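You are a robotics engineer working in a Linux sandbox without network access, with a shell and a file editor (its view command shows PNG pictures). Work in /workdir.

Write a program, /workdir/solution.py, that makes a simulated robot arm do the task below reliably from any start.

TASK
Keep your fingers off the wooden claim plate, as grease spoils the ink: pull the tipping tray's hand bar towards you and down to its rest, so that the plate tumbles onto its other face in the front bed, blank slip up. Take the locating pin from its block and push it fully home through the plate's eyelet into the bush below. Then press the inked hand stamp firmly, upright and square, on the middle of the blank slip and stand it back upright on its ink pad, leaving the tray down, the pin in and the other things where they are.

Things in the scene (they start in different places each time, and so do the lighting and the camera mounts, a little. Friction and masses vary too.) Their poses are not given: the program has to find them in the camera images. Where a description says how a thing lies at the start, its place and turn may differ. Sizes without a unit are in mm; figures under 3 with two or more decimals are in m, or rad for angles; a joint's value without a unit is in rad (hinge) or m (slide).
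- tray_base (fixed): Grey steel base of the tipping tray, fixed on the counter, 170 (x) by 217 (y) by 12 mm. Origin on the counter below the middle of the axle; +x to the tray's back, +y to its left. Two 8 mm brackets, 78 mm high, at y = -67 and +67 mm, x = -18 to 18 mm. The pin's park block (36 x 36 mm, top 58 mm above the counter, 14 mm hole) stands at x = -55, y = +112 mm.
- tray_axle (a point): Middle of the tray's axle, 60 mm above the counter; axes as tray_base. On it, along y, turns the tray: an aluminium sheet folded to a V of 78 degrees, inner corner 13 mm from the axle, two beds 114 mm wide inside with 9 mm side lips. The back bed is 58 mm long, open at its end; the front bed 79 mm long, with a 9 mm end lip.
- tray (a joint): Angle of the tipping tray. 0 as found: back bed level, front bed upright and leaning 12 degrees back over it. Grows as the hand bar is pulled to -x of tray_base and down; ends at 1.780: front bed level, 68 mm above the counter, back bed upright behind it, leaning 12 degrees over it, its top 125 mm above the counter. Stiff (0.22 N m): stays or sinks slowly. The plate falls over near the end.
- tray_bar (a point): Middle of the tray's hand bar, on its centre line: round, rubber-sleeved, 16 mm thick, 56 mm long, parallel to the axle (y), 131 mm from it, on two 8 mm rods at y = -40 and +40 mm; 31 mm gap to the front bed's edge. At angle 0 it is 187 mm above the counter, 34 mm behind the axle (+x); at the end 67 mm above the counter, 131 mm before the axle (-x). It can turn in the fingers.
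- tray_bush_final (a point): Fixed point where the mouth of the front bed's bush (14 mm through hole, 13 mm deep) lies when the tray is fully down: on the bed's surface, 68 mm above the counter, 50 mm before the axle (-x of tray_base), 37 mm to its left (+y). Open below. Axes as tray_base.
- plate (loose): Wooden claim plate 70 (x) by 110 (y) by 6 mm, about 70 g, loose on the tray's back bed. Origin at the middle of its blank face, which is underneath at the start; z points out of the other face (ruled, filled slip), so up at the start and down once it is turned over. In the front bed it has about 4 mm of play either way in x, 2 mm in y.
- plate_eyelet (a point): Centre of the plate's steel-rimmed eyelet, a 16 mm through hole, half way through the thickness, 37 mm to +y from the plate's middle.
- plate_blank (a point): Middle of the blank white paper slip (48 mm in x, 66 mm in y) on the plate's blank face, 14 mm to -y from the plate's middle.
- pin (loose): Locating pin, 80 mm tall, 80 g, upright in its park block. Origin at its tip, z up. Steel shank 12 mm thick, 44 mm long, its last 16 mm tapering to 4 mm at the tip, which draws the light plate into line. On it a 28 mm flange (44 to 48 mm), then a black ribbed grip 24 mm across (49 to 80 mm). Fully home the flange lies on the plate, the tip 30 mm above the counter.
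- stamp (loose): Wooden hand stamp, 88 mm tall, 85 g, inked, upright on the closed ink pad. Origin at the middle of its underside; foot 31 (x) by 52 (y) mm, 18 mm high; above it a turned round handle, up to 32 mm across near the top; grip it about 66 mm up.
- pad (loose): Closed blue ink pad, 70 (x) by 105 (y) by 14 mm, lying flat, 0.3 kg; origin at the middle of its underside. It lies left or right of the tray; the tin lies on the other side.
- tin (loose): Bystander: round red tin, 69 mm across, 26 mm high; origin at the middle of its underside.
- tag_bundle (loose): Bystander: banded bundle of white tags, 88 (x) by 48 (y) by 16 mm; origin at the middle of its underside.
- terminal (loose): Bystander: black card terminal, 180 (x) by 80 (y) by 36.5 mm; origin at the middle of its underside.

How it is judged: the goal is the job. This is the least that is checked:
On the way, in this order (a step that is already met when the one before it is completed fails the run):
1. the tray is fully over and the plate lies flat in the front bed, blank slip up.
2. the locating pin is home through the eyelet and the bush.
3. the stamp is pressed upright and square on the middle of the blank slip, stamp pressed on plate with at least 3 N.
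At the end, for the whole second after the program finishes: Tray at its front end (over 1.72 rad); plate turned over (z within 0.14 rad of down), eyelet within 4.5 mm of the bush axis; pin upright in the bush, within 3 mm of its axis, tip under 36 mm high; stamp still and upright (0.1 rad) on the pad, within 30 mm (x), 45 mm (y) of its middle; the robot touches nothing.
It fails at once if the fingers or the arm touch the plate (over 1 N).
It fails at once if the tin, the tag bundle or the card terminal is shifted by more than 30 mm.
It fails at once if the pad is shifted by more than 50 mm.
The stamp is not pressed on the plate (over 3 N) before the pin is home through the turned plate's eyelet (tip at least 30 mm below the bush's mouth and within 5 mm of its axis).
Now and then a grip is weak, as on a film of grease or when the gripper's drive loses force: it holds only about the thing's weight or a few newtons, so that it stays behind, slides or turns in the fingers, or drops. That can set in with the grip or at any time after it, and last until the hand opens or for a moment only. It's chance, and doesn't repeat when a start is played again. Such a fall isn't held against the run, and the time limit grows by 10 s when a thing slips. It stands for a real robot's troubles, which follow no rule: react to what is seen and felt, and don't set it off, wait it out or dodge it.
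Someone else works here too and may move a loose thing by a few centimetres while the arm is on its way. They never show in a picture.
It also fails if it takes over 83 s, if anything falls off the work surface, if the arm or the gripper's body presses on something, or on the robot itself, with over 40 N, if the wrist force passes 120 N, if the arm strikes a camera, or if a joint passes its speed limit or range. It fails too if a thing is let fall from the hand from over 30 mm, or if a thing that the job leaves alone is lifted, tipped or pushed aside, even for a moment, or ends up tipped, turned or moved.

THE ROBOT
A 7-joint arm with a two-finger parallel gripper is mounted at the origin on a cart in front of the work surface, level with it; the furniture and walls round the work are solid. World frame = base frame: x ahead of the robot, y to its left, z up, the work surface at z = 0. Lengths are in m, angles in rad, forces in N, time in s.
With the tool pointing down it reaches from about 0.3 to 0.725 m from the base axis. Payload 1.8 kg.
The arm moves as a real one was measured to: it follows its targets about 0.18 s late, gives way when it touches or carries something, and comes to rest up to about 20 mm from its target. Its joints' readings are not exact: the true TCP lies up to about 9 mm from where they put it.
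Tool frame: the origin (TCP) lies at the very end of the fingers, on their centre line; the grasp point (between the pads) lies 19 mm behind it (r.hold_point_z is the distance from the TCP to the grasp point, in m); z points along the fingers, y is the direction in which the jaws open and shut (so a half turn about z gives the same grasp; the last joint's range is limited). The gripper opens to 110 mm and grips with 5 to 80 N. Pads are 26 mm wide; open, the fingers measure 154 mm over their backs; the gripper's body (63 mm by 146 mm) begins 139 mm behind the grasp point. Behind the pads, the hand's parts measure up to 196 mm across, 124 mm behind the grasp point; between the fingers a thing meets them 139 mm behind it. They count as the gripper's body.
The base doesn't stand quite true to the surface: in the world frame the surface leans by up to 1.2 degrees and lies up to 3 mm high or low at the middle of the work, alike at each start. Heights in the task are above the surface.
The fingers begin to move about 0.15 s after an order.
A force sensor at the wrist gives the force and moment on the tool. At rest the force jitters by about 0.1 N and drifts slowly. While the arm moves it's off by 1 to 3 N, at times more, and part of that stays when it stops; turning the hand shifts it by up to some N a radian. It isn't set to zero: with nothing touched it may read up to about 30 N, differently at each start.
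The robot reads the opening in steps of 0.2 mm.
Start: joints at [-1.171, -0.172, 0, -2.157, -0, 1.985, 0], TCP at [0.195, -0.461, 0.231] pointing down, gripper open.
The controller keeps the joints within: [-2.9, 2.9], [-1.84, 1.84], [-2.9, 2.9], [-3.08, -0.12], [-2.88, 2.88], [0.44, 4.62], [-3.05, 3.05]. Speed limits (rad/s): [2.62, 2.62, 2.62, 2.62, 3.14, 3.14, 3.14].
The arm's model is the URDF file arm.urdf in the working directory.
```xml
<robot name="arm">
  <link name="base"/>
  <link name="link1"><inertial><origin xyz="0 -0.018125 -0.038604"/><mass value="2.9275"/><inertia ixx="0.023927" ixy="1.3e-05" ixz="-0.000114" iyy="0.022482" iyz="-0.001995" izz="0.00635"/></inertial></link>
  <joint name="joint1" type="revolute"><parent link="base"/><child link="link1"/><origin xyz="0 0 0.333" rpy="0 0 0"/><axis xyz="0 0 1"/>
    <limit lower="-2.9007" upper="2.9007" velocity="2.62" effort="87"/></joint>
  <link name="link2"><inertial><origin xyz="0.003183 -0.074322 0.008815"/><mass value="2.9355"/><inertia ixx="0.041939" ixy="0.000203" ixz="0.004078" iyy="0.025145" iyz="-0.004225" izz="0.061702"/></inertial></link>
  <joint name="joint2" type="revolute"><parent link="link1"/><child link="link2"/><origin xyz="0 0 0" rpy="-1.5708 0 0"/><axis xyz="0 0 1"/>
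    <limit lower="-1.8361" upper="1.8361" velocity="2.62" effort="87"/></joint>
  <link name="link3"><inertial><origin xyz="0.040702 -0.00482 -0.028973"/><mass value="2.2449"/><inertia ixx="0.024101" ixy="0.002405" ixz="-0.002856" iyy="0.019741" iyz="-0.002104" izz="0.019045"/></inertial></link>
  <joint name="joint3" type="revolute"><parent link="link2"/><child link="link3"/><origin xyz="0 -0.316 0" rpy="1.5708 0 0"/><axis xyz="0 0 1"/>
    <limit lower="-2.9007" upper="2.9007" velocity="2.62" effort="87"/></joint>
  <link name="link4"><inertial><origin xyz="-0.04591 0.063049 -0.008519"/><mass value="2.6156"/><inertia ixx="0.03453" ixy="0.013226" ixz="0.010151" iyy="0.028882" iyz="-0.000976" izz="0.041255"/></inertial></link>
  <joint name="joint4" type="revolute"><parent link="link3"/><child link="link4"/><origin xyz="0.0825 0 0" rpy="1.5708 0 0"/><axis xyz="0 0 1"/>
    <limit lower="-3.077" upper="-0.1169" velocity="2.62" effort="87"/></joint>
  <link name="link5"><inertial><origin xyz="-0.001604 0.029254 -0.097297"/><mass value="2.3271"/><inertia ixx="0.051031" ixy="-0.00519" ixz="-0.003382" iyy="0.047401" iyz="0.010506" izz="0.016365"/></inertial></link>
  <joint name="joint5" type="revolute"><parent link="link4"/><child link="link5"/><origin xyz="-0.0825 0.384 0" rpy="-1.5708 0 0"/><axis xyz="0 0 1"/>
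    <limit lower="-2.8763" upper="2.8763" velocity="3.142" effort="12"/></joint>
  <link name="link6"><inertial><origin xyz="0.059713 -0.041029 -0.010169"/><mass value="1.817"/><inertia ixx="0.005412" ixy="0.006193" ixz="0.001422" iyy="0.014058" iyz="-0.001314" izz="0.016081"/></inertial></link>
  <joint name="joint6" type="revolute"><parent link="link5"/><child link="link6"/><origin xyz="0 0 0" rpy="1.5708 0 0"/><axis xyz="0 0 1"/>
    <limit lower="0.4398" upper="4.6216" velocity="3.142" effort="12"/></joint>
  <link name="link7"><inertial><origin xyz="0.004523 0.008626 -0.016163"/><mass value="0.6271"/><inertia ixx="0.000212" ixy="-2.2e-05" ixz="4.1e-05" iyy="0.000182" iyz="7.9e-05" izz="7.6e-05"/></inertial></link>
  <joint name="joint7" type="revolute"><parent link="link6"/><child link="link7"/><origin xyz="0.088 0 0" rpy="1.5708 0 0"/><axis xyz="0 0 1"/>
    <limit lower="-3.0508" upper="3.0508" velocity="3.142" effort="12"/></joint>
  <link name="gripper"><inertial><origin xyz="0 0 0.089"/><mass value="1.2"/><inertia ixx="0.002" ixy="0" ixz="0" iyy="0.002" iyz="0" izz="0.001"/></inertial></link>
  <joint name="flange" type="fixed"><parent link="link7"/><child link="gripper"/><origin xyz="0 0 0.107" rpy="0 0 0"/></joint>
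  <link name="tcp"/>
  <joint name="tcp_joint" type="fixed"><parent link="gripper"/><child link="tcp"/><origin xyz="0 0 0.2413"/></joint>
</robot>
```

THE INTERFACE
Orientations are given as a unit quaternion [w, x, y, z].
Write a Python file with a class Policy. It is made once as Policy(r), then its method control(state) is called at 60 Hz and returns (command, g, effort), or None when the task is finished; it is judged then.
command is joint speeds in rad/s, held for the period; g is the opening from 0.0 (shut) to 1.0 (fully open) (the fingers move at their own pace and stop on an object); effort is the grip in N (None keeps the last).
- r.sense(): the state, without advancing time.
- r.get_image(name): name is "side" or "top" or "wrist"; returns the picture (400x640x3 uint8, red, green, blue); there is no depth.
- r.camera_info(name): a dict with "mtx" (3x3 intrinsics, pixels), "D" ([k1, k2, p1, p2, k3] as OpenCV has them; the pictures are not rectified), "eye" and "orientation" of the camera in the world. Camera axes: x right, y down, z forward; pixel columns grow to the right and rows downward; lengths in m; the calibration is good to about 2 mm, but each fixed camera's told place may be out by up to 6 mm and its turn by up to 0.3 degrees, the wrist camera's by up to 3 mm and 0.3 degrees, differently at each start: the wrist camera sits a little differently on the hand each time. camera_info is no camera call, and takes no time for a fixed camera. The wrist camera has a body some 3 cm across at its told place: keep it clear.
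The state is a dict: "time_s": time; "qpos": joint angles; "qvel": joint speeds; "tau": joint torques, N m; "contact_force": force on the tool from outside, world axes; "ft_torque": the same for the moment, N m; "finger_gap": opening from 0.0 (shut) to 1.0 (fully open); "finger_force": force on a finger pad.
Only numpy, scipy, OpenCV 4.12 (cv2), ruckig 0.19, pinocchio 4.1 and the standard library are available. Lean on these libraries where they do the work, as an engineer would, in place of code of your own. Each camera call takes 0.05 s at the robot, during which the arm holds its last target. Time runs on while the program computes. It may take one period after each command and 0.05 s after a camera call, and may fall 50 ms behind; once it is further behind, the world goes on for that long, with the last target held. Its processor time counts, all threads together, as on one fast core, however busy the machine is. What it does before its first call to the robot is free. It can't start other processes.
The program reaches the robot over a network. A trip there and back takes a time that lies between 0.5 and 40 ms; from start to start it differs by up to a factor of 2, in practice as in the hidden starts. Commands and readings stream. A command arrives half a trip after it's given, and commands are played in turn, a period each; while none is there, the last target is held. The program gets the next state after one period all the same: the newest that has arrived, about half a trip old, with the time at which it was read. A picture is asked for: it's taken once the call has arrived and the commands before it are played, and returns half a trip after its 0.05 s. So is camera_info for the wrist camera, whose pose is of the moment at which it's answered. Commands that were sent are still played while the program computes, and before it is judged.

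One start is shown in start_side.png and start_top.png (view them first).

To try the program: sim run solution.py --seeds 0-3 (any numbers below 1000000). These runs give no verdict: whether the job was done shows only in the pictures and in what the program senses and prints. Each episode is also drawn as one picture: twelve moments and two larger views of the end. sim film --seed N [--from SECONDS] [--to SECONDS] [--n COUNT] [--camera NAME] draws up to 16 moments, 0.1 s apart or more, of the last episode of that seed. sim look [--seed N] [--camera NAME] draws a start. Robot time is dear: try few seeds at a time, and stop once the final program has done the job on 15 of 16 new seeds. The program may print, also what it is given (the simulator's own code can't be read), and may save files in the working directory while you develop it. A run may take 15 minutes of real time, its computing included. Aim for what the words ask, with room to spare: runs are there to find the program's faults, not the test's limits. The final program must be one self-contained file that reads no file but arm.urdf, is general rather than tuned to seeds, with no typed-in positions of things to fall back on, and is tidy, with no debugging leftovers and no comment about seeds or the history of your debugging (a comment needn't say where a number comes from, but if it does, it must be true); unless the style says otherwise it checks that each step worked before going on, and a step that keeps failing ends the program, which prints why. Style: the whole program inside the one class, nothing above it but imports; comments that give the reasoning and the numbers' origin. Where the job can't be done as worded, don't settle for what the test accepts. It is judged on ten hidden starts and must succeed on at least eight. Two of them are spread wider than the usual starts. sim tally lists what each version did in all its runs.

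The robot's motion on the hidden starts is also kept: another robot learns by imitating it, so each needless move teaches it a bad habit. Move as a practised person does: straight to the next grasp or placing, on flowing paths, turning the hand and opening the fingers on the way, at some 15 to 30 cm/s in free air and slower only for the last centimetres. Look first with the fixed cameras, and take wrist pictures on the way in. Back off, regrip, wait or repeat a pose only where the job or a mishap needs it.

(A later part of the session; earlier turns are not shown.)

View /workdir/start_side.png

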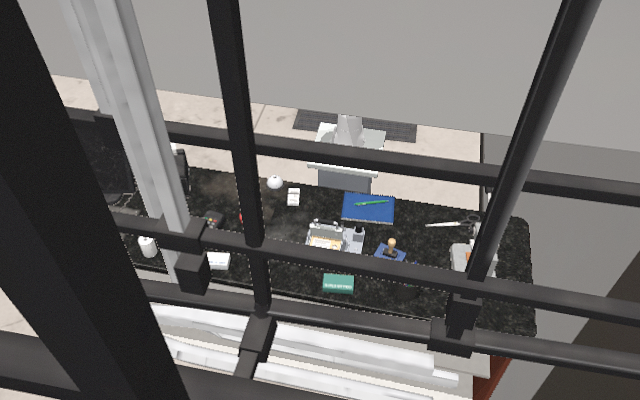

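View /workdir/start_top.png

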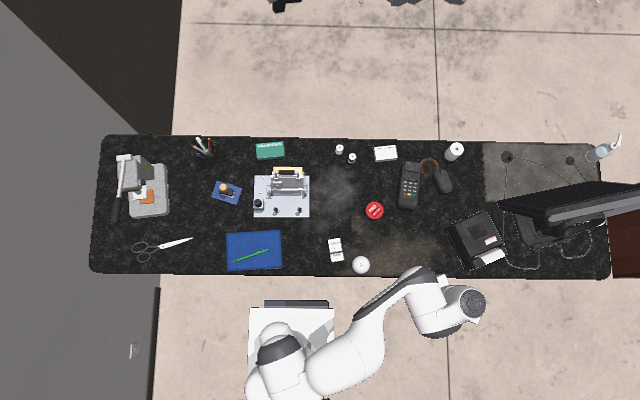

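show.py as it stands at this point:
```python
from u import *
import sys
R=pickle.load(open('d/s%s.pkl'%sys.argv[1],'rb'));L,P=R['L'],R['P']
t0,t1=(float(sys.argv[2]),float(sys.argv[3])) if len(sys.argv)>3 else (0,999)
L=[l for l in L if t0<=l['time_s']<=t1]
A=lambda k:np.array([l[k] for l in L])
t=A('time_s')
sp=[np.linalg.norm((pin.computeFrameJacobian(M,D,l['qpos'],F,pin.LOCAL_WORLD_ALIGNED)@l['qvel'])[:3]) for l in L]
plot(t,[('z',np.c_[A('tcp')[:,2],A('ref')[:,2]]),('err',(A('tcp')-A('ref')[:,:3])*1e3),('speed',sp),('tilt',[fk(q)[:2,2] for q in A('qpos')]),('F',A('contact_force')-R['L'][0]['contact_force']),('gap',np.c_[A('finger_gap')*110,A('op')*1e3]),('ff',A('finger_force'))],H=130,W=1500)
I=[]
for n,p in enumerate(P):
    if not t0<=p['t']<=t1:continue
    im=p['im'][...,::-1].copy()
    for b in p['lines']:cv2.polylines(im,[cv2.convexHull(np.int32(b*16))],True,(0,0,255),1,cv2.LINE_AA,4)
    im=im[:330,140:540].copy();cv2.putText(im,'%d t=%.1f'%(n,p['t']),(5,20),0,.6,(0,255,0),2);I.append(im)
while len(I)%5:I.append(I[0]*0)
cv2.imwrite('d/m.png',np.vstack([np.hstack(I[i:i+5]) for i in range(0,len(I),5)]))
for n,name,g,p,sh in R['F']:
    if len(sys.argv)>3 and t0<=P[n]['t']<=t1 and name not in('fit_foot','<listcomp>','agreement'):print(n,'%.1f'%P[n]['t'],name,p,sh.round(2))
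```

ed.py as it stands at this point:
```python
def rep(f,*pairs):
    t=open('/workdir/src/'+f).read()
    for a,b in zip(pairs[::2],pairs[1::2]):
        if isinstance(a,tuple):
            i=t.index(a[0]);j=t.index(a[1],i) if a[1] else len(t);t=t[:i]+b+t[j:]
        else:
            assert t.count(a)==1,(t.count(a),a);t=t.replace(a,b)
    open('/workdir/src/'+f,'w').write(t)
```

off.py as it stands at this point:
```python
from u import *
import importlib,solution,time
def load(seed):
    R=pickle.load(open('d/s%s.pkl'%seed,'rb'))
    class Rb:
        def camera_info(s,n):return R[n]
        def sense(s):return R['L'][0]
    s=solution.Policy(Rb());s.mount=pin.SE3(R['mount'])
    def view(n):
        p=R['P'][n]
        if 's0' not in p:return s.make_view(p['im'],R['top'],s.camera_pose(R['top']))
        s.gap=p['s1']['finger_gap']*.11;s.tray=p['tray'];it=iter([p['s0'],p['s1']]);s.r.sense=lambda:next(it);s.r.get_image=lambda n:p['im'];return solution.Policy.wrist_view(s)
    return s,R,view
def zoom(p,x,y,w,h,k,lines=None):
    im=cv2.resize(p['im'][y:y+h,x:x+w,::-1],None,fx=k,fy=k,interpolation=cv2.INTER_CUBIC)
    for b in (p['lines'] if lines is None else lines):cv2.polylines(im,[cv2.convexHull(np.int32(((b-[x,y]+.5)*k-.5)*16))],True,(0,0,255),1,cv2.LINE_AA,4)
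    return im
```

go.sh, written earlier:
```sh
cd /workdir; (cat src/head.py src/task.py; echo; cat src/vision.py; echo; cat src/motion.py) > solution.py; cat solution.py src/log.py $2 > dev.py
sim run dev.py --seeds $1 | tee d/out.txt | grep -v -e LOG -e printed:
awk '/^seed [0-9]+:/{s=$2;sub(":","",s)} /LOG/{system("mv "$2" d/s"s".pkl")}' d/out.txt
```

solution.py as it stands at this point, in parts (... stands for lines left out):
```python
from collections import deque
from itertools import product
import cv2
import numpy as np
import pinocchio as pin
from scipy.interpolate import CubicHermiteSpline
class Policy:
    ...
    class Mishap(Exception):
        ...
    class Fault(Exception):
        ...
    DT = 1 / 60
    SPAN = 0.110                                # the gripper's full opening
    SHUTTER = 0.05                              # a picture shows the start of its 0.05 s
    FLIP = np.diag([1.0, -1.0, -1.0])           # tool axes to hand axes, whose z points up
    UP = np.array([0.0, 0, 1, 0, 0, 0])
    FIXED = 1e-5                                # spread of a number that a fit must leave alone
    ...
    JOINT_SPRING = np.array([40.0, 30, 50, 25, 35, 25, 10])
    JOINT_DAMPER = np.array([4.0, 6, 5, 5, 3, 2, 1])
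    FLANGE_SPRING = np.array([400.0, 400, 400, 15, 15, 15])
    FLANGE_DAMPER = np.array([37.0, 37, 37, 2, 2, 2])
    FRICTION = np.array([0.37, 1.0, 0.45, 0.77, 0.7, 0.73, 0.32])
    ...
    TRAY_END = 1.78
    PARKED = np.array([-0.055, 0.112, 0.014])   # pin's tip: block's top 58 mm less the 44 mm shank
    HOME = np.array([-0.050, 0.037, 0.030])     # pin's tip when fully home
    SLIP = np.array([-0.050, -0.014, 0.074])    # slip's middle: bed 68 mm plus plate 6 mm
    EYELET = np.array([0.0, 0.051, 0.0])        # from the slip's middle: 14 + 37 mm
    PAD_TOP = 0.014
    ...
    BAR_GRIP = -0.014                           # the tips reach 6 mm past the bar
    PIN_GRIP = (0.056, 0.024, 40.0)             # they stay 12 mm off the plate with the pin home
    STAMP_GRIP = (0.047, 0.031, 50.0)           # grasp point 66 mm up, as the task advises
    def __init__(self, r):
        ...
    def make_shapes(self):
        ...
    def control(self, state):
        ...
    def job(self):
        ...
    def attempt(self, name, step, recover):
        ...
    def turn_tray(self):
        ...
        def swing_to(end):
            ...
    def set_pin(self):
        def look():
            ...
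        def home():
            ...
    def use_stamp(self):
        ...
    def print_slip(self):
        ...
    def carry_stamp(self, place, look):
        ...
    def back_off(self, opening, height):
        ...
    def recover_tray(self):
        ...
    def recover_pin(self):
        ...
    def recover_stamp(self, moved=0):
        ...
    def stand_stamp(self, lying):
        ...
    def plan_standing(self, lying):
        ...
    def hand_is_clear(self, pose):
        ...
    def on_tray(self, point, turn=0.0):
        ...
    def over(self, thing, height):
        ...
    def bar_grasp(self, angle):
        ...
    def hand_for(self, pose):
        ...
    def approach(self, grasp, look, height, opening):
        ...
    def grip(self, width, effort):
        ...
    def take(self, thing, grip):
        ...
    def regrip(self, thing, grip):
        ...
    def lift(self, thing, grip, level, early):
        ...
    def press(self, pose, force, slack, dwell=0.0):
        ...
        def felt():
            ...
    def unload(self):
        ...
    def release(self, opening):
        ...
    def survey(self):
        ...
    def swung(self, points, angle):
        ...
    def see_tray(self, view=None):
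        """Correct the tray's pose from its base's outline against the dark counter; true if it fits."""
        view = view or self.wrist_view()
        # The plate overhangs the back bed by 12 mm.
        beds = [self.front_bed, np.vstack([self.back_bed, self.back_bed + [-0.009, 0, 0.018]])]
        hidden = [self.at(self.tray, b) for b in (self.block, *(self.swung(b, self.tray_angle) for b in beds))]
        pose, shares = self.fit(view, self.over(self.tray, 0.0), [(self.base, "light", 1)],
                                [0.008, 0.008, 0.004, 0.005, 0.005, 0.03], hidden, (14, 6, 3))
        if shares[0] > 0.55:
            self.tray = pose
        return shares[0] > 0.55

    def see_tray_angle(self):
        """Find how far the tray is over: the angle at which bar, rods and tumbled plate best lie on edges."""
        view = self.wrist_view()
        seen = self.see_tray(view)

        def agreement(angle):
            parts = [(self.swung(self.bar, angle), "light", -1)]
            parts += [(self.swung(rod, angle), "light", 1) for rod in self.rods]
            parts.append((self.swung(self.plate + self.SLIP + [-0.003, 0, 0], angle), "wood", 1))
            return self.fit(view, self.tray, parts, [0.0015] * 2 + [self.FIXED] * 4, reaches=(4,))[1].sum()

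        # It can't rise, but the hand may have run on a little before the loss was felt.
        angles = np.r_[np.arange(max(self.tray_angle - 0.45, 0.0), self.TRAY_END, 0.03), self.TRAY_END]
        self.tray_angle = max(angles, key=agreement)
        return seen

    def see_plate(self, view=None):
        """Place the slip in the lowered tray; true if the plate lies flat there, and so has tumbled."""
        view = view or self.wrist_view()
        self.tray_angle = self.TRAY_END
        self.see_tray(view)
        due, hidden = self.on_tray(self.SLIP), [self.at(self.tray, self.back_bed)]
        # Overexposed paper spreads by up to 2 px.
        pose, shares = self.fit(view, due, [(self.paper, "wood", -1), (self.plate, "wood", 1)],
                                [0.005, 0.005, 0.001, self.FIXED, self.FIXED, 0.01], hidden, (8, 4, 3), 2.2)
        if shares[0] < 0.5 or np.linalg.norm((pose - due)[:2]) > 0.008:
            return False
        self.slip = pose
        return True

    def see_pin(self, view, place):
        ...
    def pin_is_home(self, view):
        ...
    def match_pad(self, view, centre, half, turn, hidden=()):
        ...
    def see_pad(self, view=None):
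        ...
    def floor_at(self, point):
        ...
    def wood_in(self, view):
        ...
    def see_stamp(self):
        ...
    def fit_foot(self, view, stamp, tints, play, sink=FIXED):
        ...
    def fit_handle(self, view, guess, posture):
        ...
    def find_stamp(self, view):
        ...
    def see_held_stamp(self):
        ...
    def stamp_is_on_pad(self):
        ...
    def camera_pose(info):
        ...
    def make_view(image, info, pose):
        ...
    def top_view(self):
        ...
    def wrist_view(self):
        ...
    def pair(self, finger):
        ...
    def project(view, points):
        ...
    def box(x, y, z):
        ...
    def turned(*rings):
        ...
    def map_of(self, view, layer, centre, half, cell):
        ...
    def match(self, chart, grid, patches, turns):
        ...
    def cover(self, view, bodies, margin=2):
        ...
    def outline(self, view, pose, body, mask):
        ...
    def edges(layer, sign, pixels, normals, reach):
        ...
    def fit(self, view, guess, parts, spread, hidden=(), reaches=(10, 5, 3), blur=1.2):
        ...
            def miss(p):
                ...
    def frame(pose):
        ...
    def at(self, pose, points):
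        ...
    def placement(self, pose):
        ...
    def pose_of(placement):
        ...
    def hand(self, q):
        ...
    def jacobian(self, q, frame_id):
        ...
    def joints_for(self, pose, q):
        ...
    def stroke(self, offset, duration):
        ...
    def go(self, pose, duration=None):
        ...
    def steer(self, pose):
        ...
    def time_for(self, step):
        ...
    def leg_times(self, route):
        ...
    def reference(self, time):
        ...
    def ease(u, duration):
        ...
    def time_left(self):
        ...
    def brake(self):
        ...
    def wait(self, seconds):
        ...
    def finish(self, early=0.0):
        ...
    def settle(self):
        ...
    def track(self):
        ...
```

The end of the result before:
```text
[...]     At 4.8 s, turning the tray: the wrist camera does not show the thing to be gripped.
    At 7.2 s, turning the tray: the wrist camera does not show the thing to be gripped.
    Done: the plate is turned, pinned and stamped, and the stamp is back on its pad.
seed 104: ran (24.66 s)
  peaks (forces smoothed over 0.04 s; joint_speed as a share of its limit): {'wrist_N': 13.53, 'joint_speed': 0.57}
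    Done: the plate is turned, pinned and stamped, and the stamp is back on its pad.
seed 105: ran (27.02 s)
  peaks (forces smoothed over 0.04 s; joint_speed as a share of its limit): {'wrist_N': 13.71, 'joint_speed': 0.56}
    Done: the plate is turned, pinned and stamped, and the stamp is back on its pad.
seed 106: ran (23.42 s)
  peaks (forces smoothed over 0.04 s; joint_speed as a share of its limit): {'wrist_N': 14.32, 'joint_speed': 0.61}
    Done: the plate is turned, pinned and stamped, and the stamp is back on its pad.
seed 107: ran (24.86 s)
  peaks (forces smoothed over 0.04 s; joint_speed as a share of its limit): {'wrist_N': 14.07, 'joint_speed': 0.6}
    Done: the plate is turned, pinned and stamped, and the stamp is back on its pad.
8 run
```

```bash
cd /workdir; cat > /tmp/short.py <<'E'


_Q = Policy
class Policy(_Q):
    def control(s,st):
        o=super().control(st)
        if st['time_s']>3.0:s.save();return None
        return o
E
bash go.sh 103 /tmp/short.py; python3 show.py 103 0 9
```

View /workdir/d/m.png

```text
seed 103: ran (4.31 s)
  peaks (forces smoothed over 0.04 s; joint_speed as a share of its limit): {'wrist_N': 2.38, 'joint_speed': 0.29}
    At 2.8 s, turning the tray: the wrist camera does not show the thing to be gripped.
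seed 103 drawn, picture: /workdir/pics/film_37_103.png
1 run
0 0.0 survey [ 0.6111 -0.0693 -0.     -0.     -0.      0.1858] [0.95]
1 0.1 survey [-0.0006 -0.001   0.0007 -0.      0.     -0.    ] [0.86 1.  ]
2 2.1 see_tray [ 0.6094 -0.0676 -0.0004  0.      0.      0.1767] [0.54]
3 2.5 see_tray [ 0.6094 -0.0611  0.0002 -0.0001 -0.      0.1736] [0.33]
4 2.8 see_tray [ 0.6105 -0.0674 -0.0002 -0.0001 -0.      0.1783] [0.31]
```

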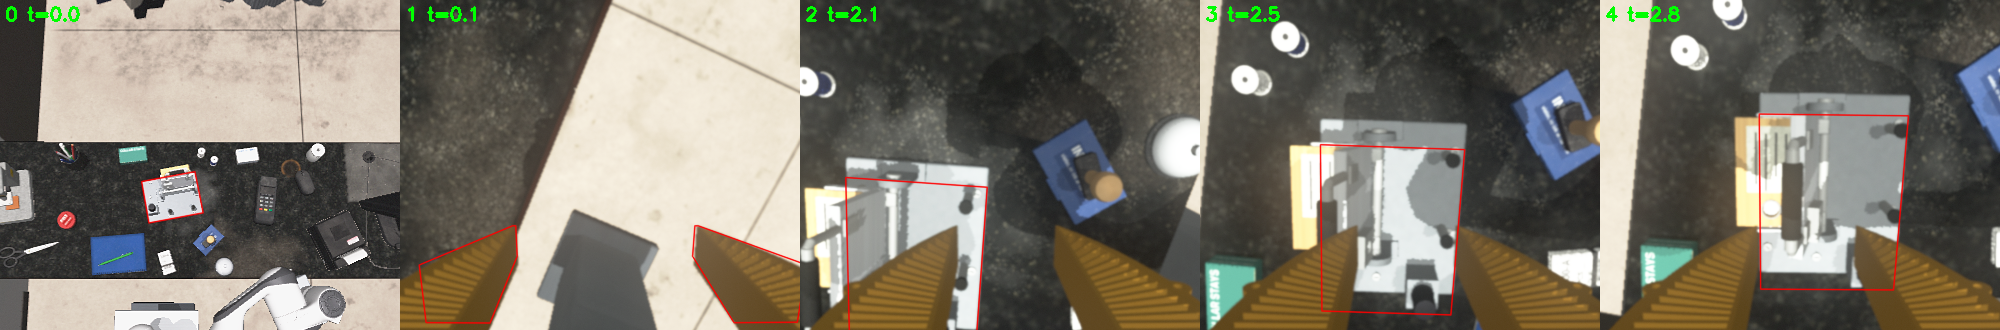

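```bash
cd /workdir; python3 - <<'E'
from ed import rep
rep('task.py',("        pose, shares = self.fit(view, self.over(self.tray, 0.0)","    def see_tray_angle"),'''        # The errors of both cameras and of the joints can add up to 30 mm, twice the edge
        # search's reach, so a poor fit is tried again from 20 mm away on every side.
        best = (0.0, self.tray)
        for x, y in product((0.0, -0.02, 0.02), repeat=2):
            pose, shares = self.fit(view, self.on_tray([x, y, 0.0]), [(self.base, "light", 1)],
                                    [0.008, 0.008, 0.004, 0.005, 0.005, 0.03], hidden, (14, 6, 3))
            best = max(best, (shares[0], pose), key=lambda fit: fit[0])
            if best[0] > 0.8:
                break
        if best[0] > 0.6:
            self.tray = best[1]
        return best[0] > 0.6

''')
E
(cat src/head.py src/task.py; echo; cat src/vision.py; echo; cat src/motion.py) > solution.py
cat > stress.py <<'E'
from off import *
rg=np.random.default_rng(0);E=[];S=[];T=[]
for seed in [103,*range(2,8),*range(10,22)]:
  s,R,view=load(seed);F=R['F'];V=[view(n) for n in(2,3,4)];true=[f for f in F if f[0]==4][0][3]
  if seed==103:
    s.tray=F[0][3];print([(s.see_tray(v),s.tray[:3]) for v in V]);continue
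  for k in range(12):
    s.tray=true*[1,1,0,0,0,1]+rg.uniform(-1,1,6)*[.028,.028,0,0,0,.03]
    for v in V:t=time.time();s.see_tray(v);T.append(time.time()-t)
    E.append(np.linalg.norm((s.tray-true)[:3]))
  ns=sorted({f[0] for f in F if f[1]=='see_stamp' and f[0]<[g[0] for g in F if g[1]=='FOOT' and g[2][2]>.1][0] and f[0]<15});V=[view(n) for n in ns]
  pad=[f for f in F if f[0]==ns[-1] and f[1]=='see_pad'][-1][3];st=[f for f in F if f[0]==ns[-1] and f[1]=='FOOT'][-1][3];s.slip=s.on_tray(s.SLIP);s.goal=st.copy()
  for k in range(12):
    s.pad=pad*[1,1,0,0,0,1]+rg.uniform(-1,1,6)*[.06,.06,0,0,0,.4];s.stamp=s.over(s.pad,.014)
    for v in V:s.wrist_view=lambda:v;t=time.time();s.see_stamp();T.append(time.time()-t)
    S.append([np.linalg.norm((s.stamp-st)[:3])*1e3,abs(s.stamp-st)[5]])
    if S[-1][0]>5 or S[-1][1]>.1:print(seed,s.stamp-st)
print('tray mm',len(E),np.percentile(E,[50,95,100])*1e3,'stamp',np.percentile(S,[50,95,100],axis=0).T,'time',max(T))
print('least shares',{n:min(f[4][0] for k in range(14,22) for f in load(k)[1]['F'] if f[1]==n and f[0] in ns) for n,ns in(('see_tray',range(2,10)),('see_plate',(5,9)),('see_pin',(8,9)),('see_stamp',(15,16)))})
E
OMP_NUM_THREADS=1 python3 stress.py
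```

```text
[(np.True_, array([ 0.6135, -0.0909, -0.0009])), (np.True_, array([ 0.6144, -0.0904, -0.0005])), (np.True_, array([ 0.6144, -0.09  , -0.0006]))]
tray mm 216 [0.01   0.0499 0.317 ] stamp [[1.0231 2.3038 2.3292]
 [0.001  0.0276 0.0284]] time 0.03967928886413574
least shares {'see_tray': np.float64(0.7722772277227723), 'see_plate': np.float64(0.6), 'see_pin': np.float64(0.9423076923076923), 'see_stamp': np.float64(0.8478260869565217)}
```

```bash
cd /workdir; python3 -c "
from off import *
o=[]
for k in [*range(1,8),*range(10,22)]:
  s,R,view=load(k)
  for n in range(5,10):
    v=view(n);s.tray=[f for f in R['F'] if f[0]==n][0][3];due=s.on_tray(s.SLIP)
    p,sh=s.fit(v,due,[(s.paper,'wood',-1),(s.plate,'wood',1)],[.005,.005,.001,1e-5,1e-5,.01],[s.at(s.tray,s.back_bed)],(8,4,3),2.2)
    o.append((round(sh[0],2),round(sh[1],2),k,n,round(np.linalg.norm((p-due)[:2])*1e3,1),zoom(R['P'][n],120,80,400,260,2,[s.project(v,s.at(p,s.paper))])))
o.sort(key=lambda x:x[0]);print(np.array([x[:5] for x in o[:8]]),max(x[4] for x in o),min(x[1] for x in o));cv2.imwrite('d/m.png',np.hstack([x[5] for x in o[:2]]))"
```

View /workdir/d/m.png

```text
[[ 0.31  0.92 19.    7.    4.4 ]
 [ 0.39  0.86 11.    7.    4.  ]
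 [ 0.44  0.89 15.    7.    4.6 ]
 [ 0.56  0.99 15.    6.    1.  ]
 [ 0.59  0.99 19.    6.    1.8 ]
 [ 0.6   0.73  1.    9.    1.6 ]
 [ 0.6   0.76 15.    9.    3.6 ]
 [ 0.6   0.76 16.    9.    3.3 ]] 5.4 0.69
```

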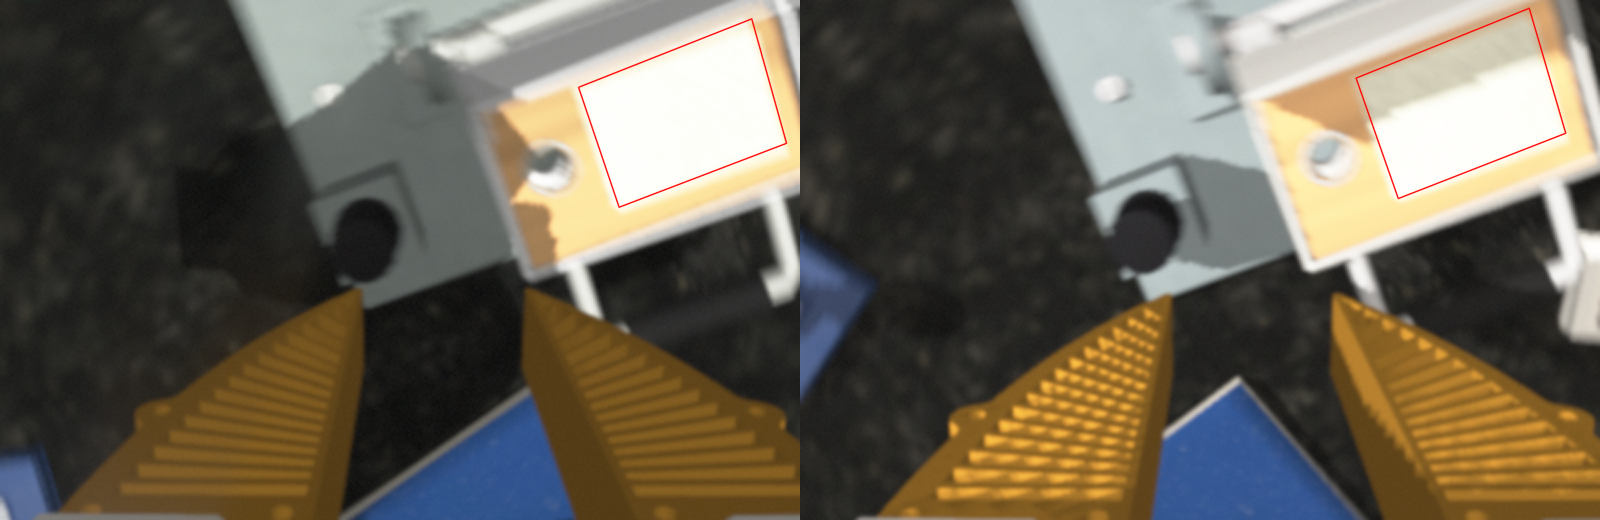

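```bash
cd /workdir; python3 - <<'E'
from ed import rep
rep('task.py',"# Overexposed paper spreads by up to 2 px.","# Overexposed and blurred by motion, the paper spreads by 2 to 3 px.","(8, 4, 3), 2.2)","(8, 4, 3), 2.8)",
"if shares[0] < 0.5 or np.linalg.norm((pose - due)","if shares[0] < 0.3 or shares.mean() < 0.5 or np.linalg.norm((pose - due)")
E
(cat src/head.py src/task.py; echo; cat src/vision.py; echo; cat src/motion.py) > solution.py; awk 'length>119' solution.py; md5sum solution.py; sim run solution.py --seeds 200-207 | tee d/f1.txt | grep -v -e printed: -e drawn; sed -n 328,560p solution.py
```

```text
7f9125f0048c4bb9a6f26eab5e5dce24  solution.py
seed 200: ran (24.61 s)
  peaks (forces smoothed over 0.04 s; joint_speed as a share of its limit): {'wrist_N': 12.92, 'joint_speed': 0.58}
    Done: the plate is turned, pinned and stamped, and the stamp is back on its pad.
seed 201: ran (24.7 s)
  peaks (forces smoothed over 0.04 s; joint_speed as a share of its limit): {'wrist_N': 13.0, 'joint_speed': 0.52}
    Done: the plate is turned, pinned and stamped, and the stamp is back on its pad.
seed 202: ran (22.97 s)
  peaks (forces smoothed over 0.04 s; joint_speed as a share of its limit): {'wrist_N': 13.74, 'joint_speed': 0.49}
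    Done: the plate is turned, pinned and stamped, and the stamp is back on its pad.
seed 203: ran (23.92 s)
  peaks (forces smoothed over 0.04 s; joint_speed as a share of its limit): {'wrist_N': 12.34, 'joint_speed': 0.58}
    Done: the plate is turned, pinned and stamped, and the stamp is back on its pad.
seed 204: ran (24.37 s)
  peaks (forces smoothed over 0.04 s; joint_speed as a share of its limit): {'wrist_N': 13.19, 'joint_speed': 0.55}
    Done: the plate is turned, pinned and stamped, and the stamp is back on its pad.
seed 205: ran (24.05 s)
  peaks (forces smoothed over 0.04 s; joint_speed as a share of its limit): {'wrist_N': 11.98, 'joint_speed': 0.56}
    Done: the plate is turned, pinned and stamped, and the stamp is back on its pad.
seed 206: ran (23.77 s)
  peaks (forces smoothed over 0.04 s; joint_speed as a share of its limit): {'wrist_N': 14.08, 'joint_speed': 0.55}
    Done: the plate is turned, pinned and stamped, and the stamp is back on its pad.
seed 207: ran (23.8 s)
  peaks (forces smoothed over 0.04 s; joint_speed as a share of its limit): {'wrist_N': 14.26, 'joint_speed': 0.52}
    Done: the plate is turned, pinned and stamped, and the stamp is back on its pad.
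8 run

    def stand_stamp(self, lying):
        """Pick the fallen stamp up by its knob with the hand leaning, and set it on the pad.

        True if it now stands; where the hand has no room to lean, it is only laid there.
        """
        self.opening = 0.056
        self.stamp, self.in_hand, poses, times = self.plan_standing(lying)
        self.go(poses[0], times[0])
        yield from self.finish(0.2)
        # Stop short of the knob for a closer look, then go in along the fingers.
        for short in (0.050, 0.0):
            grasp = self.hand_for(self.pose_of(self.placement(lying) * self.fallen))
            self.go(np.r_[self.at(grasp, [0, 0, short]), grasp[3:]], 1.4 if short else 0.9)
            yield from self.settle()
            if short:
                lying, _ = self.fit_handle(self.wrist_view(), lying, self.fallen)
        yield from self.grip(0.031, 70.0)
        self.go(poses[0])
        yield from self.finish(0.3)
        self.go(poses[1], times[1])
        yield from self.finish(0.2)
        self.go(self.hand_for(self.stamp) + 0.020 * self.UP, 1.2)
        yield from self.finish(0.3)
        yield from self.press(self.hand_for(self.stamp), 3.5, slack=0.015)
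        yield from self.release(0.062)
        self.go(poses[1])
        yield from self.finish(0.3)
        self.go(poses[2], times[2])
        yield from self.finish()
        return not self.stamp[3:5].any()

    def plan_standing(self, lying):
        """Share the stamp's quarter turn between a lean at pick-up and the opposite lean at the pad.

        Returns the stamp's new pose, the hold, and the quickest route that the arm can follow: the
        hand's poses high over the knob, high over the pad and upright again, with each leg's time.
        """
        plans, bearing = [], np.arctan2(self.pad[1], self.pad[0])
        for lean, turn, swing in product((0.7, 0.45, 0.2, 0.0, -0.4), (0, np.pi), (0, -0.6, 0.6, -1.2, 1.2)):
            hand = self.placement(np.array([0, 0, 0.0155, 0, lean, turn]))
            hand.translation += hand.rotation @ [-0.005 * lean * np.cos(turn), 0, -0.009]
            hold = hand.inverse() * self.fallen
            placed = np.r_[self.over(self.pad, self.PAD_TOP)[:5], bearing + swing]
            if lean <= 0.0:
                # Laid along the pad, its knob 30 mm from the middle, on the side nearer the robot.
                side = -np.copysign(1.0, np.sin(bearing - self.pad[5]))
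                laid = np.r_[self.at(self.pad, [0, 0.030 * side, self.PAD_TOP]), 0, 0, self.pad[5] + side * np.pi / 2]
                placed = self.pose_of(self.placement(laid) * self.fallen)
                if swing:
                    continue
            ends = [self.pose_of(self.placement(lying) * hand),
                    self.pose_of(self.placement(placed) * hold.inverse())]
            route = [np.r_[p[:2], 0.200, p[3:]] for p in ends] + [np.r_[self.pad[:2], 0.170, 0, 0, self.tray[5]]]
            times = self.leg_times(route) if all(map(self.hand_is_clear, ends)) else None
            if times:
                # A steep lean at the pad brings the wrist low, and laying it down costs a second go.
                plans.append((sum(times) - 3.0 * lean + 15.0 * (lean <= 0.0), placed, hold, route, times))
        if not plans:
            raise self.Fault("the stamp lies where the hand can't stand it up")
        return min(plans, key=lambda plan: plan[0])[1:]

    def hand_is_clear(self, pose):
        """True if the fingers, the gripper's body and the camera keep out of the tray's space."""
        points = np.vstack([self.box((-0.015, 0.015), (-0.035, 0.035), (0.0, 0.04)),
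                            self.box((-0.02, 0.02), (-0.055, 0.055), (0.08, 0.11)),
                            self.box((-0.035, 0.035), (-0.08, 0, 0.08), (0.14, 0.19, 0.24)),
                            self.mount.translation + self.box(*[(-0.03, 0.03)] * 3)])
        local = (self.at(pose, points) - self.tray[:3]) @ self.frame(self.tray)
        return not any(np.all((local > low) & (local < high), 1).any() for low, high in (
            ([-0.095, -0.075, -1], [0.020, 0.075, 0.130]),      # beds, brackets and pin
            ([-0.142, -0.048, -1], [0.070, 0.048, 0.080]),      # bar and rests
            ([-0.076, 0.091, -1], [-0.034, 0.133, 0.062])))     # park block

    # ---------------------------------------------------------------- handling

    def on_tray(self, point, turn=0.0):
        """Upright pose at a point given in the tray's axes."""
        return np.r_[self.at(self.tray, point), 0, 0, self.tray[5] + turn]

    def over(self, thing, height):
        """Upright pose on a thing's axis, turned as the thing is."""
        return np.r_[self.at(thing, [0, 0, height]), 0, 0, thing[5]]

    def bar_grasp(self, angle):
        """The hand's pose on the bar at a tray angle: upright, jaws across the bar."""
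        return self.on_tray(self.swung(self.bar.mean(0), angle) + [0, 0, self.BAR_GRIP], -np.pi / 2)

    def hand_for(self, pose):
        """The hand's pose that puts the held thing at pose."""
        return self.pose_of(self.placement(pose) * self.in_hand.inverse())

    def approach(self, grasp, look, height, opening):
        """Swing in over a grasp and down onto it, correcting the aim from pictures on the way."""
        self.opening = opening
        self.go(grasp() + height * self.UP)
        yield from self.finish(0.8)
        seen = look()
        self.steer(grasp() + height * self.UP)
        # Go down only while the looks agree: someone may have moved the thing.
        for _ in range(5):
            yield from self.finish(0.42)
            seen |= look()
            if self.steer(grasp() + height * self.UP) > 0.015:
                yield from self.finish(0.2)
                continue
            self.go(grasp())
            yield from self.wait(0.3)
            if not (look() or seen):
                raise self.Mishap("the wrist camera does not show the thing to be gripped")
            if np.linalg.norm((grasp() - self.goal)[:2]) < 0.012:
                self.steer(grasp())
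                yield from self.settle()
                return
            self.brake()
            self.go(grasp() + height * self.UP)
            yield from self.finish(0.2)
        raise self.Mishap("the thing to be gripped does not keep still")

    def grip(self, width, effort):
        """Shut the fingers on a thing of the given width; the pads give by up to 5 mm."""
        self.opening, self.effort = 0.0, effort
        end = self.clock + 0.9
        while self.clock < end and self.state["finger_force"] < 0.8 * effort:
            yield
        yield from self.wait(0.05)
        if not width - 0.008 < self.gap < width + 0.005:
            raise self.Mishap(f"the fingers shut to {1000 * self.gap:.0f} mm, not {1000 * width:.0f} mm")
        self.held_gap = self.gap

    def take(self, thing, grip):
        """Grip a standing thing and note where it lies in the hand; the jaws centre it along y."""
        yield from self.grip(*grip[1:])
        hold = self.hand(self.state["qpos"]).inverse() * self.placement(thing)
        self.in_hand = pin.SE3(pin.exp3(pin.log3(hold.rotation) * [0, 1, 1]), hold.translation * [1, 0, 1])

    def regrip(self, thing, grip):
        """Open the fingers round a standing thing, and take it again."""
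        print(f"At {self.state['time_s']:.1f} s the grip is weak: gripping again.")
        yield from self.release(grip[1] + 0.010)
        self.go(self.over(thing, grip[0]))
        yield from self.settle()
        yield from self.take(thing, grip)

    def lift(self, thing, grip, level, early):
        """Raise the held thing from where it stands, until `early` seconds before the hand is at level.

        If the fingers lose their force meanwhile, it is set back and gripped again, not carried off.
        """
        for _ in range(3):
            start, firm_at = self.goal, self.clock
            self.go(start + (level - start[2]) * self.UP)
            while self.time_left() > early and self.clock - firm_at < 0.12:
                if self.state["finger_force"] > 0.5 * self.effort:
                    firm_at = self.clock
                yield
            if self.clock - firm_at < 0.12:
                return
            self.brake()
            self.go(start)
            yield from self.finish()
            yield from self.regrip(thing, grip)
        raise self.Mishap("the grip stays weak")

    def press(self, pose, force, slack, dwell=0.0):
        """Lower the hand softly to pose, where contact is due, and bear down with force.

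        Gives up slack below pose. Returns whether the force was felt, and the height above pose.
        """
        # The sensor has no zero, and its error grows with speed: compare with the last 0.25 s.
        zero = np.mean(self.forces, 0)[2]

        def felt():
            return np.median(np.array(self.forces)[-5:, 2]) - zero

        self.soft = True
        floor = pose - slack * self.UP
        self.go(floor, 0.5 + abs(self.goal[2] - floor[2]) / 0.08)
        # Near pose 3 N means contact; higher up it may be a taper finding its hole.
        while self.time_left() > 0.0 and felt() < (3.0 if self.tcp[2] < pose[2] + 0.005 else force + 3.0):
            yield
        self.brake()
        until = np.inf
        while self.clock < until:
            if self.tcp[2] < floor[2] - 0.001:
                # The fingers are sliding: stop bearing down at once.
                self.push = 0.0
                return False, self.tcp[2] - pose[2]
            if felt() < 0.8 * force and self.push < force + 5.0:
                # Quickly while the felt force keeps up; slowly while dry friction or a slide absorbs it.
                self.push += (3.0 * force if self.push < min(felt() + 3.0, 0.8 * force) else 12.0) * self.DT
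            else:
                until = min(until, self.clock + dwell)
            yield
        return felt() > 0.6 * force, self.tcp[2] - pose[2]

    def unload(self):
        """Stop bearing down, and take the place where the hand has come to rest as the goal."""
        self.push, self.soft, self.firm_from = 0.0, False, self.clock + 0.2 + self.dead_time
        self.go(self.pose_of(self.hand(self.state["qpos"])), 0.2)

    def release(self, opening):
        self.unload()
        self.opening, self.held_gap = opening, None
        end = self.clock + 0.8
        while self.clock < end and self.gap < opening - 0.005:
            yield

    # ------------------------------------------------------ finding the things

    def survey(self):
        """Find the tray and the pad from above, and check the wrist camera against the fingertips."""
        view, fixed = self.top_view(), self.FIXED
        middle, half = [0.55, 0.0, 0.012], [0.30, 0.60]       # all that the arm can reach ahead
        # The base is bright steel on a dark counter. The bar is pulled towards
        # the robot, so the tray is taken to face it within 60 degrees.
        chart, grid = self.map_of(view, view["light"], middle, half, 0.005)
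        rim = self.box((-0.120, 0.070), (-0.101, 0.156), (0,))
        rough, score = self.match(np.clip((chart - 70) / 60, 0, 1), grid, [(rim, -1), (self.base, 1)],
                                  np.radians(np.arange(-60, 61, 4)))
        if score < 0.5:
            raise self.Fault("the top camera does not show the tray")
        self.tray, _ = self.fit(view, rough - 0.012 * self.UP, [(self.base, "light", 1)],
                                [0.01, 0.01, fixed, fixed, fixed, 0.1], reaches=(3, 2))
        self.slip, self.pin = self.on_tray(self.SLIP), self.on_tray(self.PARKED)
        # The turn nearest half the tray's keeps the last joint well within its range at the pad.
        self.pad, score = self.match_pad(view, middle, half, self.tray[5] / 2)
        if score < 0.45:
            raise self.Fault("the top camera does not show the ink pad")
        self.stamp = self.over(self.pad, self.PAD_TOP)

        # The camera's told place is out by up to 3 mm; where the fingertips appear shows by how much.
        called = self.r.sense()["time_s"]
```

```bash
cd /workdir; sim run solution.py --seeds 208-215 | tee d/f2.txt | grep -v -e printed: -e drawn; sim tally | tail -12; python3 -c "
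import cv2,numpy as np,re
P=re.findall(r'picture: (\S+)',open('d/f1.txt').read()+open('d/f2.txt').read());I=[]
for p in P:
  m=cv2.imread(p);a=m[795:1015,200:440];b=cv2.resize(m[815:985,740:1040],(388,220),interpolation=cv2.INTER_CUBIC);i=cv2.convertScaleAbs(np.hstack([a,b]),alpha=1.4);cv2.putText(i,p[-7:-4],(4,18),0,.6,(0,255,0),2);I.append(i)
I+=[I[0]*0]*2
cv2.imwrite('d/m.png',np.vstack([np.hstack(I[i:i+3]) for i in range(0,18,3)]))"
```

View /workdir/d/m.png

```text
seed 208: ran (26.72 s)
  peaks (forces smoothed over 0.04 s; joint_speed as a share of its limit): {'wrist_N': 13.14, 'joint_speed': 0.56}
    Done: the plate is turned, pinned and stamped, and the stamp is back on its pad.
seed 209: ran (23.85 s)
  peaks (forces smoothed over 0.04 s; joint_speed as a share of its limit): {'wrist_N': 12.45, 'joint_speed': 0.57}
    Done: the plate is turned, pinned and stamped, and the stamp is back on its pad.
seed 210: ran (25.64 s)
  peaks (forces smoothed over 0.04 s; joint_speed as a share of its limit): {'wrist_N': 12.21, 'joint_speed': 0.59}
    Done: the plate is turned, pinned and stamped, and the stamp is back on its pad.
seed 211: ran (24.69 s)
  peaks (forces smoothed over 0.04 s; joint_speed as a share of its limit): {'wrist_N': 13.36, 'joint_speed': 0.55}
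    Done: the plate is turned, pinned and stamped, and the stamp is back on its pad.
seed 212: ran (23.5 s)
  peaks (forces smoothed over 0.04 s; joint_speed as a share of its limit): {'wrist_N': 12.95, 'joint_speed': 0.53}
    Done: the plate is turned, pinned and stamped, and the stamp is back on its pad.
seed 213: ran (25.2 s)
  peaks (forces smoothed over 0.04 s; joint_speed as a share of its limit): {'wrist_N': 12.47, 'joint_speed': 0.55}
    Done: the plate is turned, pinned and stamped, and the stamp is back on its pad.
seed 214: ran (23.99 s)
  peaks (forces smoothed over 0.04 s; joint_speed as a share of its limit): {'wrist_N': 13.44, 'joint_speed': 0.52}
    Done: the plate is turned, pinned and stamped, and the stamp is back on its pad.
seed 215: ran (24.09 s)
  peaks (forces smoothed over 0.04 s; joint_speed as a share of its limit): {'wrist_N': 14.63, 'joint_speed': 0.51}
    Done: the plate is turned, pinned and stamped, and the stamp is back on its pad.
8 run
version 6, dev.py: 1 runs, on seeds 1; peak wrist force 15 N, highest fall 12 mm, largest shift of a thing to be left alone 0 mm
version 7, dev.py: 6 runs, on seeds 2-7; peak wrist force 15 N, highest fall 14 mm, largest shift of a thing to be left alone 0 mm
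version 8, dev.py: 1 runs, on seeds 9; peak wrist force 16 N, highest fall 12 mm, largest shift of a thing to be left alone 0 mm
version 9, dev.py: 1 runs, on seeds 9; peak wrist force 13 N, highest fall 12 mm, largest shift of a thing to be left alone 0 mm
version 10, dev.py: 3 runs, on seeds 10-12; peak wrist force 13 N, highest fall 105 mm, largest shift of a thing to be left alone 0 mm
version 11, dev.py: 1 runs, on seeds 11; peak wrist force 14 N, highest fall 104 mm, largest shift of a thing to be left alone 0 mm
version 12, dev.py: 1 runs, on seeds 13; peak wrist force 13 N, highest fall 10 mm, largest shift of a thing to be left alone 0 mm
version 13, dev.py: 1 runs, on seeds 13; peak wrist force 12 N, highest fall 10 mm, largest shift of a thing to be left alone 0 mm
version 14, dev.py: 8 runs, on seeds 14-21; peak wrist force 14 N, highest fall 15 mm, largest shift of a thing to be left alone 0 mm
version 15, solution.py: 8 runs, on seeds 100-107; peak wrist force 14 N, highest fall 13 mm, largest shift of a thing to be left alone 0 mm
version 16, dev.py: 1 runs, on seeds 103; peak wrist force 2 N, highest fall 0 mm, largest shift of a thing to be left alone 0 mm
version 17, solution.py as it stands: 16 runs, on seeds 200-215; peak wrist force 15 N, highest fall 14 mm, largest shift of a thing to be left alone 0 mm
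```

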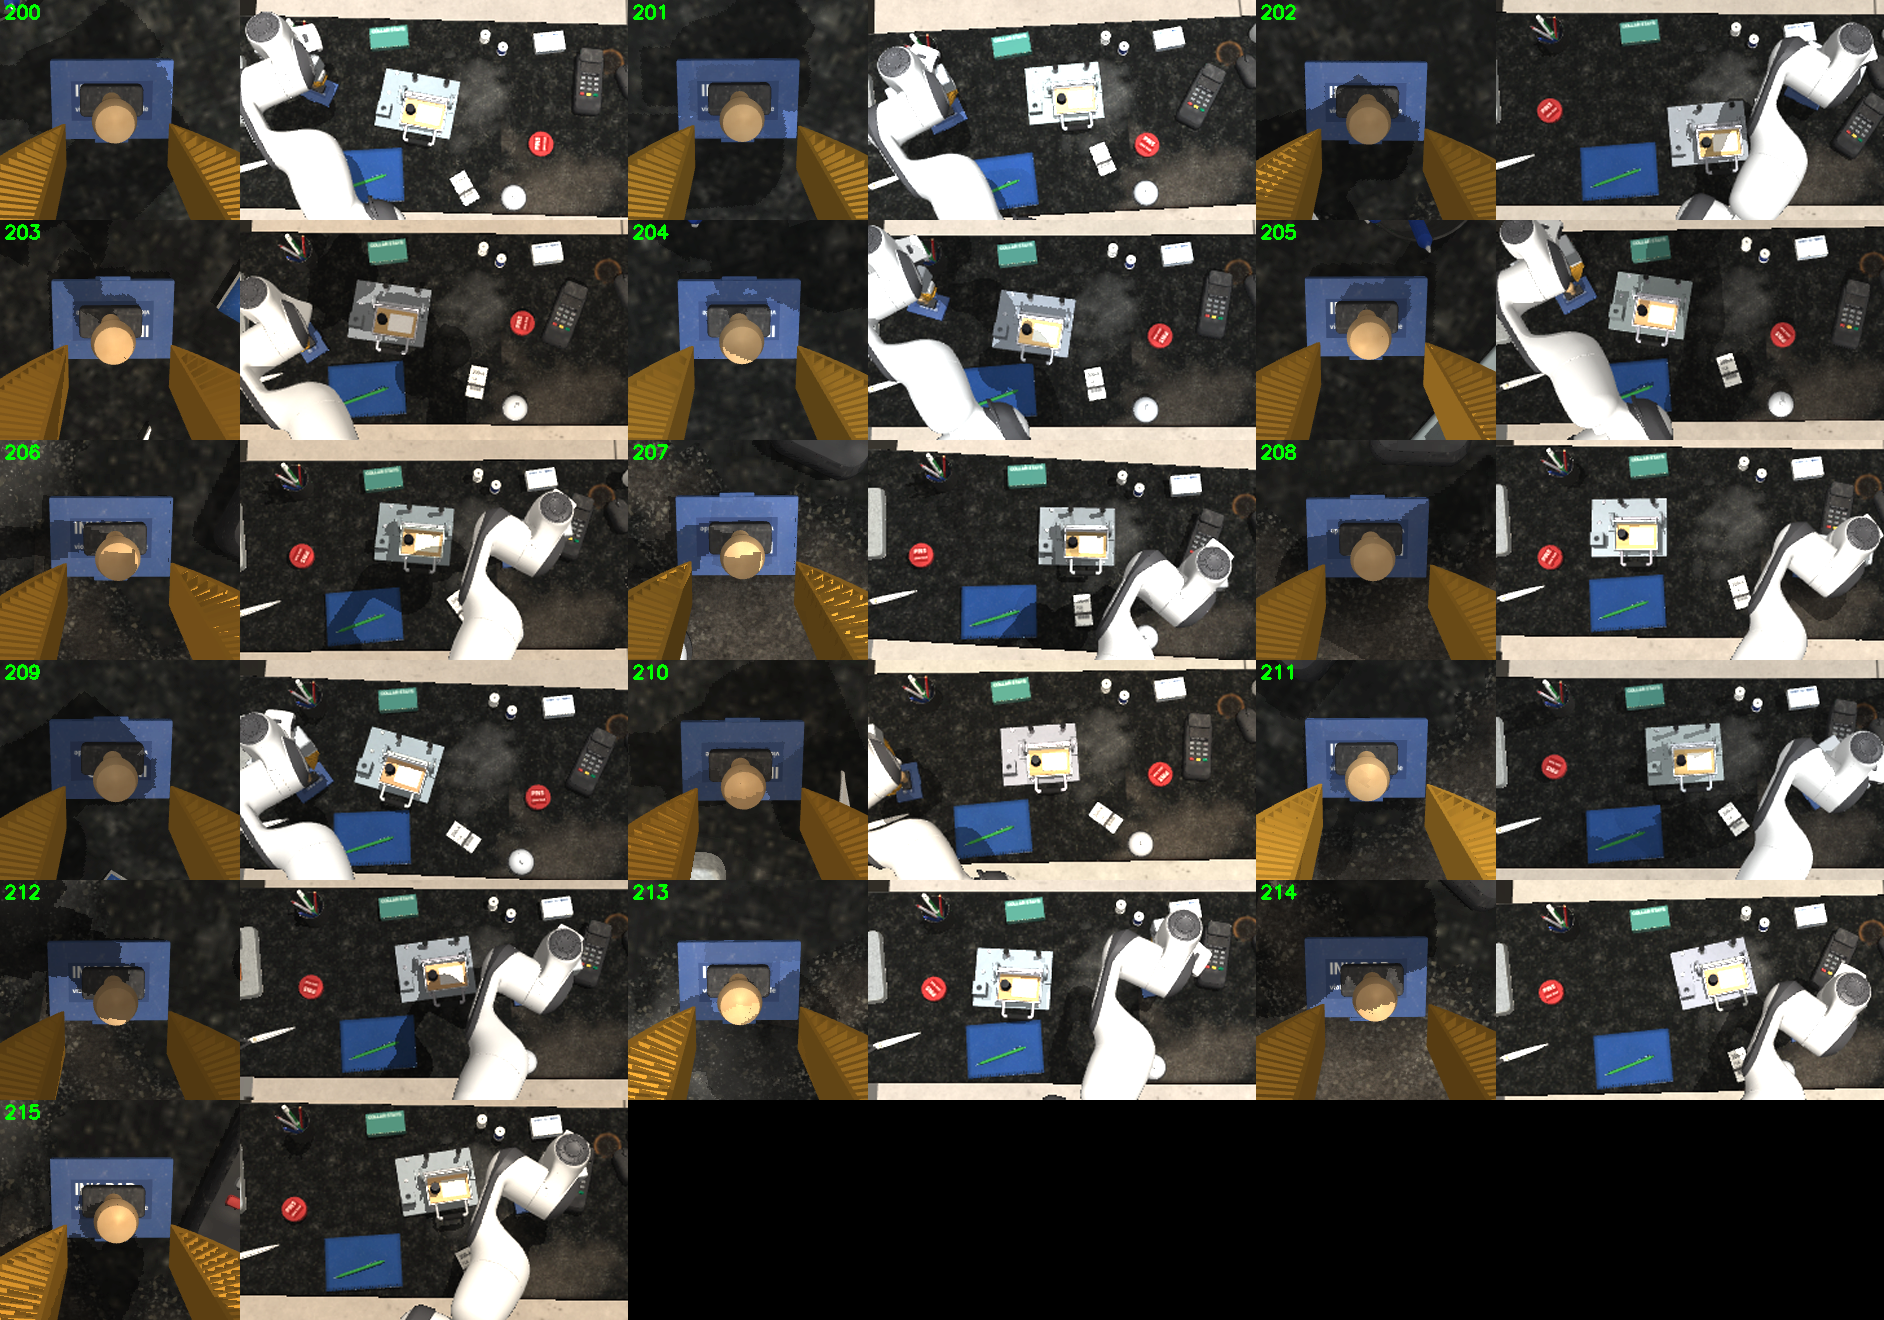

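```bash
cd /workdir; md5sum solution.py; grep -niE 'seed|pickle|open\(|debug|imwrite|todo' solution.py; python3 -c "
import ast,re;t=open('solution.py').read();m=ast.parse(t);print([type(n).__name__ for n in m.body])
print('unused:',[f.name for f in m.body[-1].body if isinstance(f,ast.FunctionDef) and len(re.findall(r'\b'+f.name+r'\b',t))<2])"
```

```text
7f9125f0048c4bb9a6f26eab5e5dce24  solution.py
['ImportFrom', 'ImportFrom', 'Import', 'Import', 'Import', 'ImportFrom', 'ClassDef']
unused: ['__init__']
```

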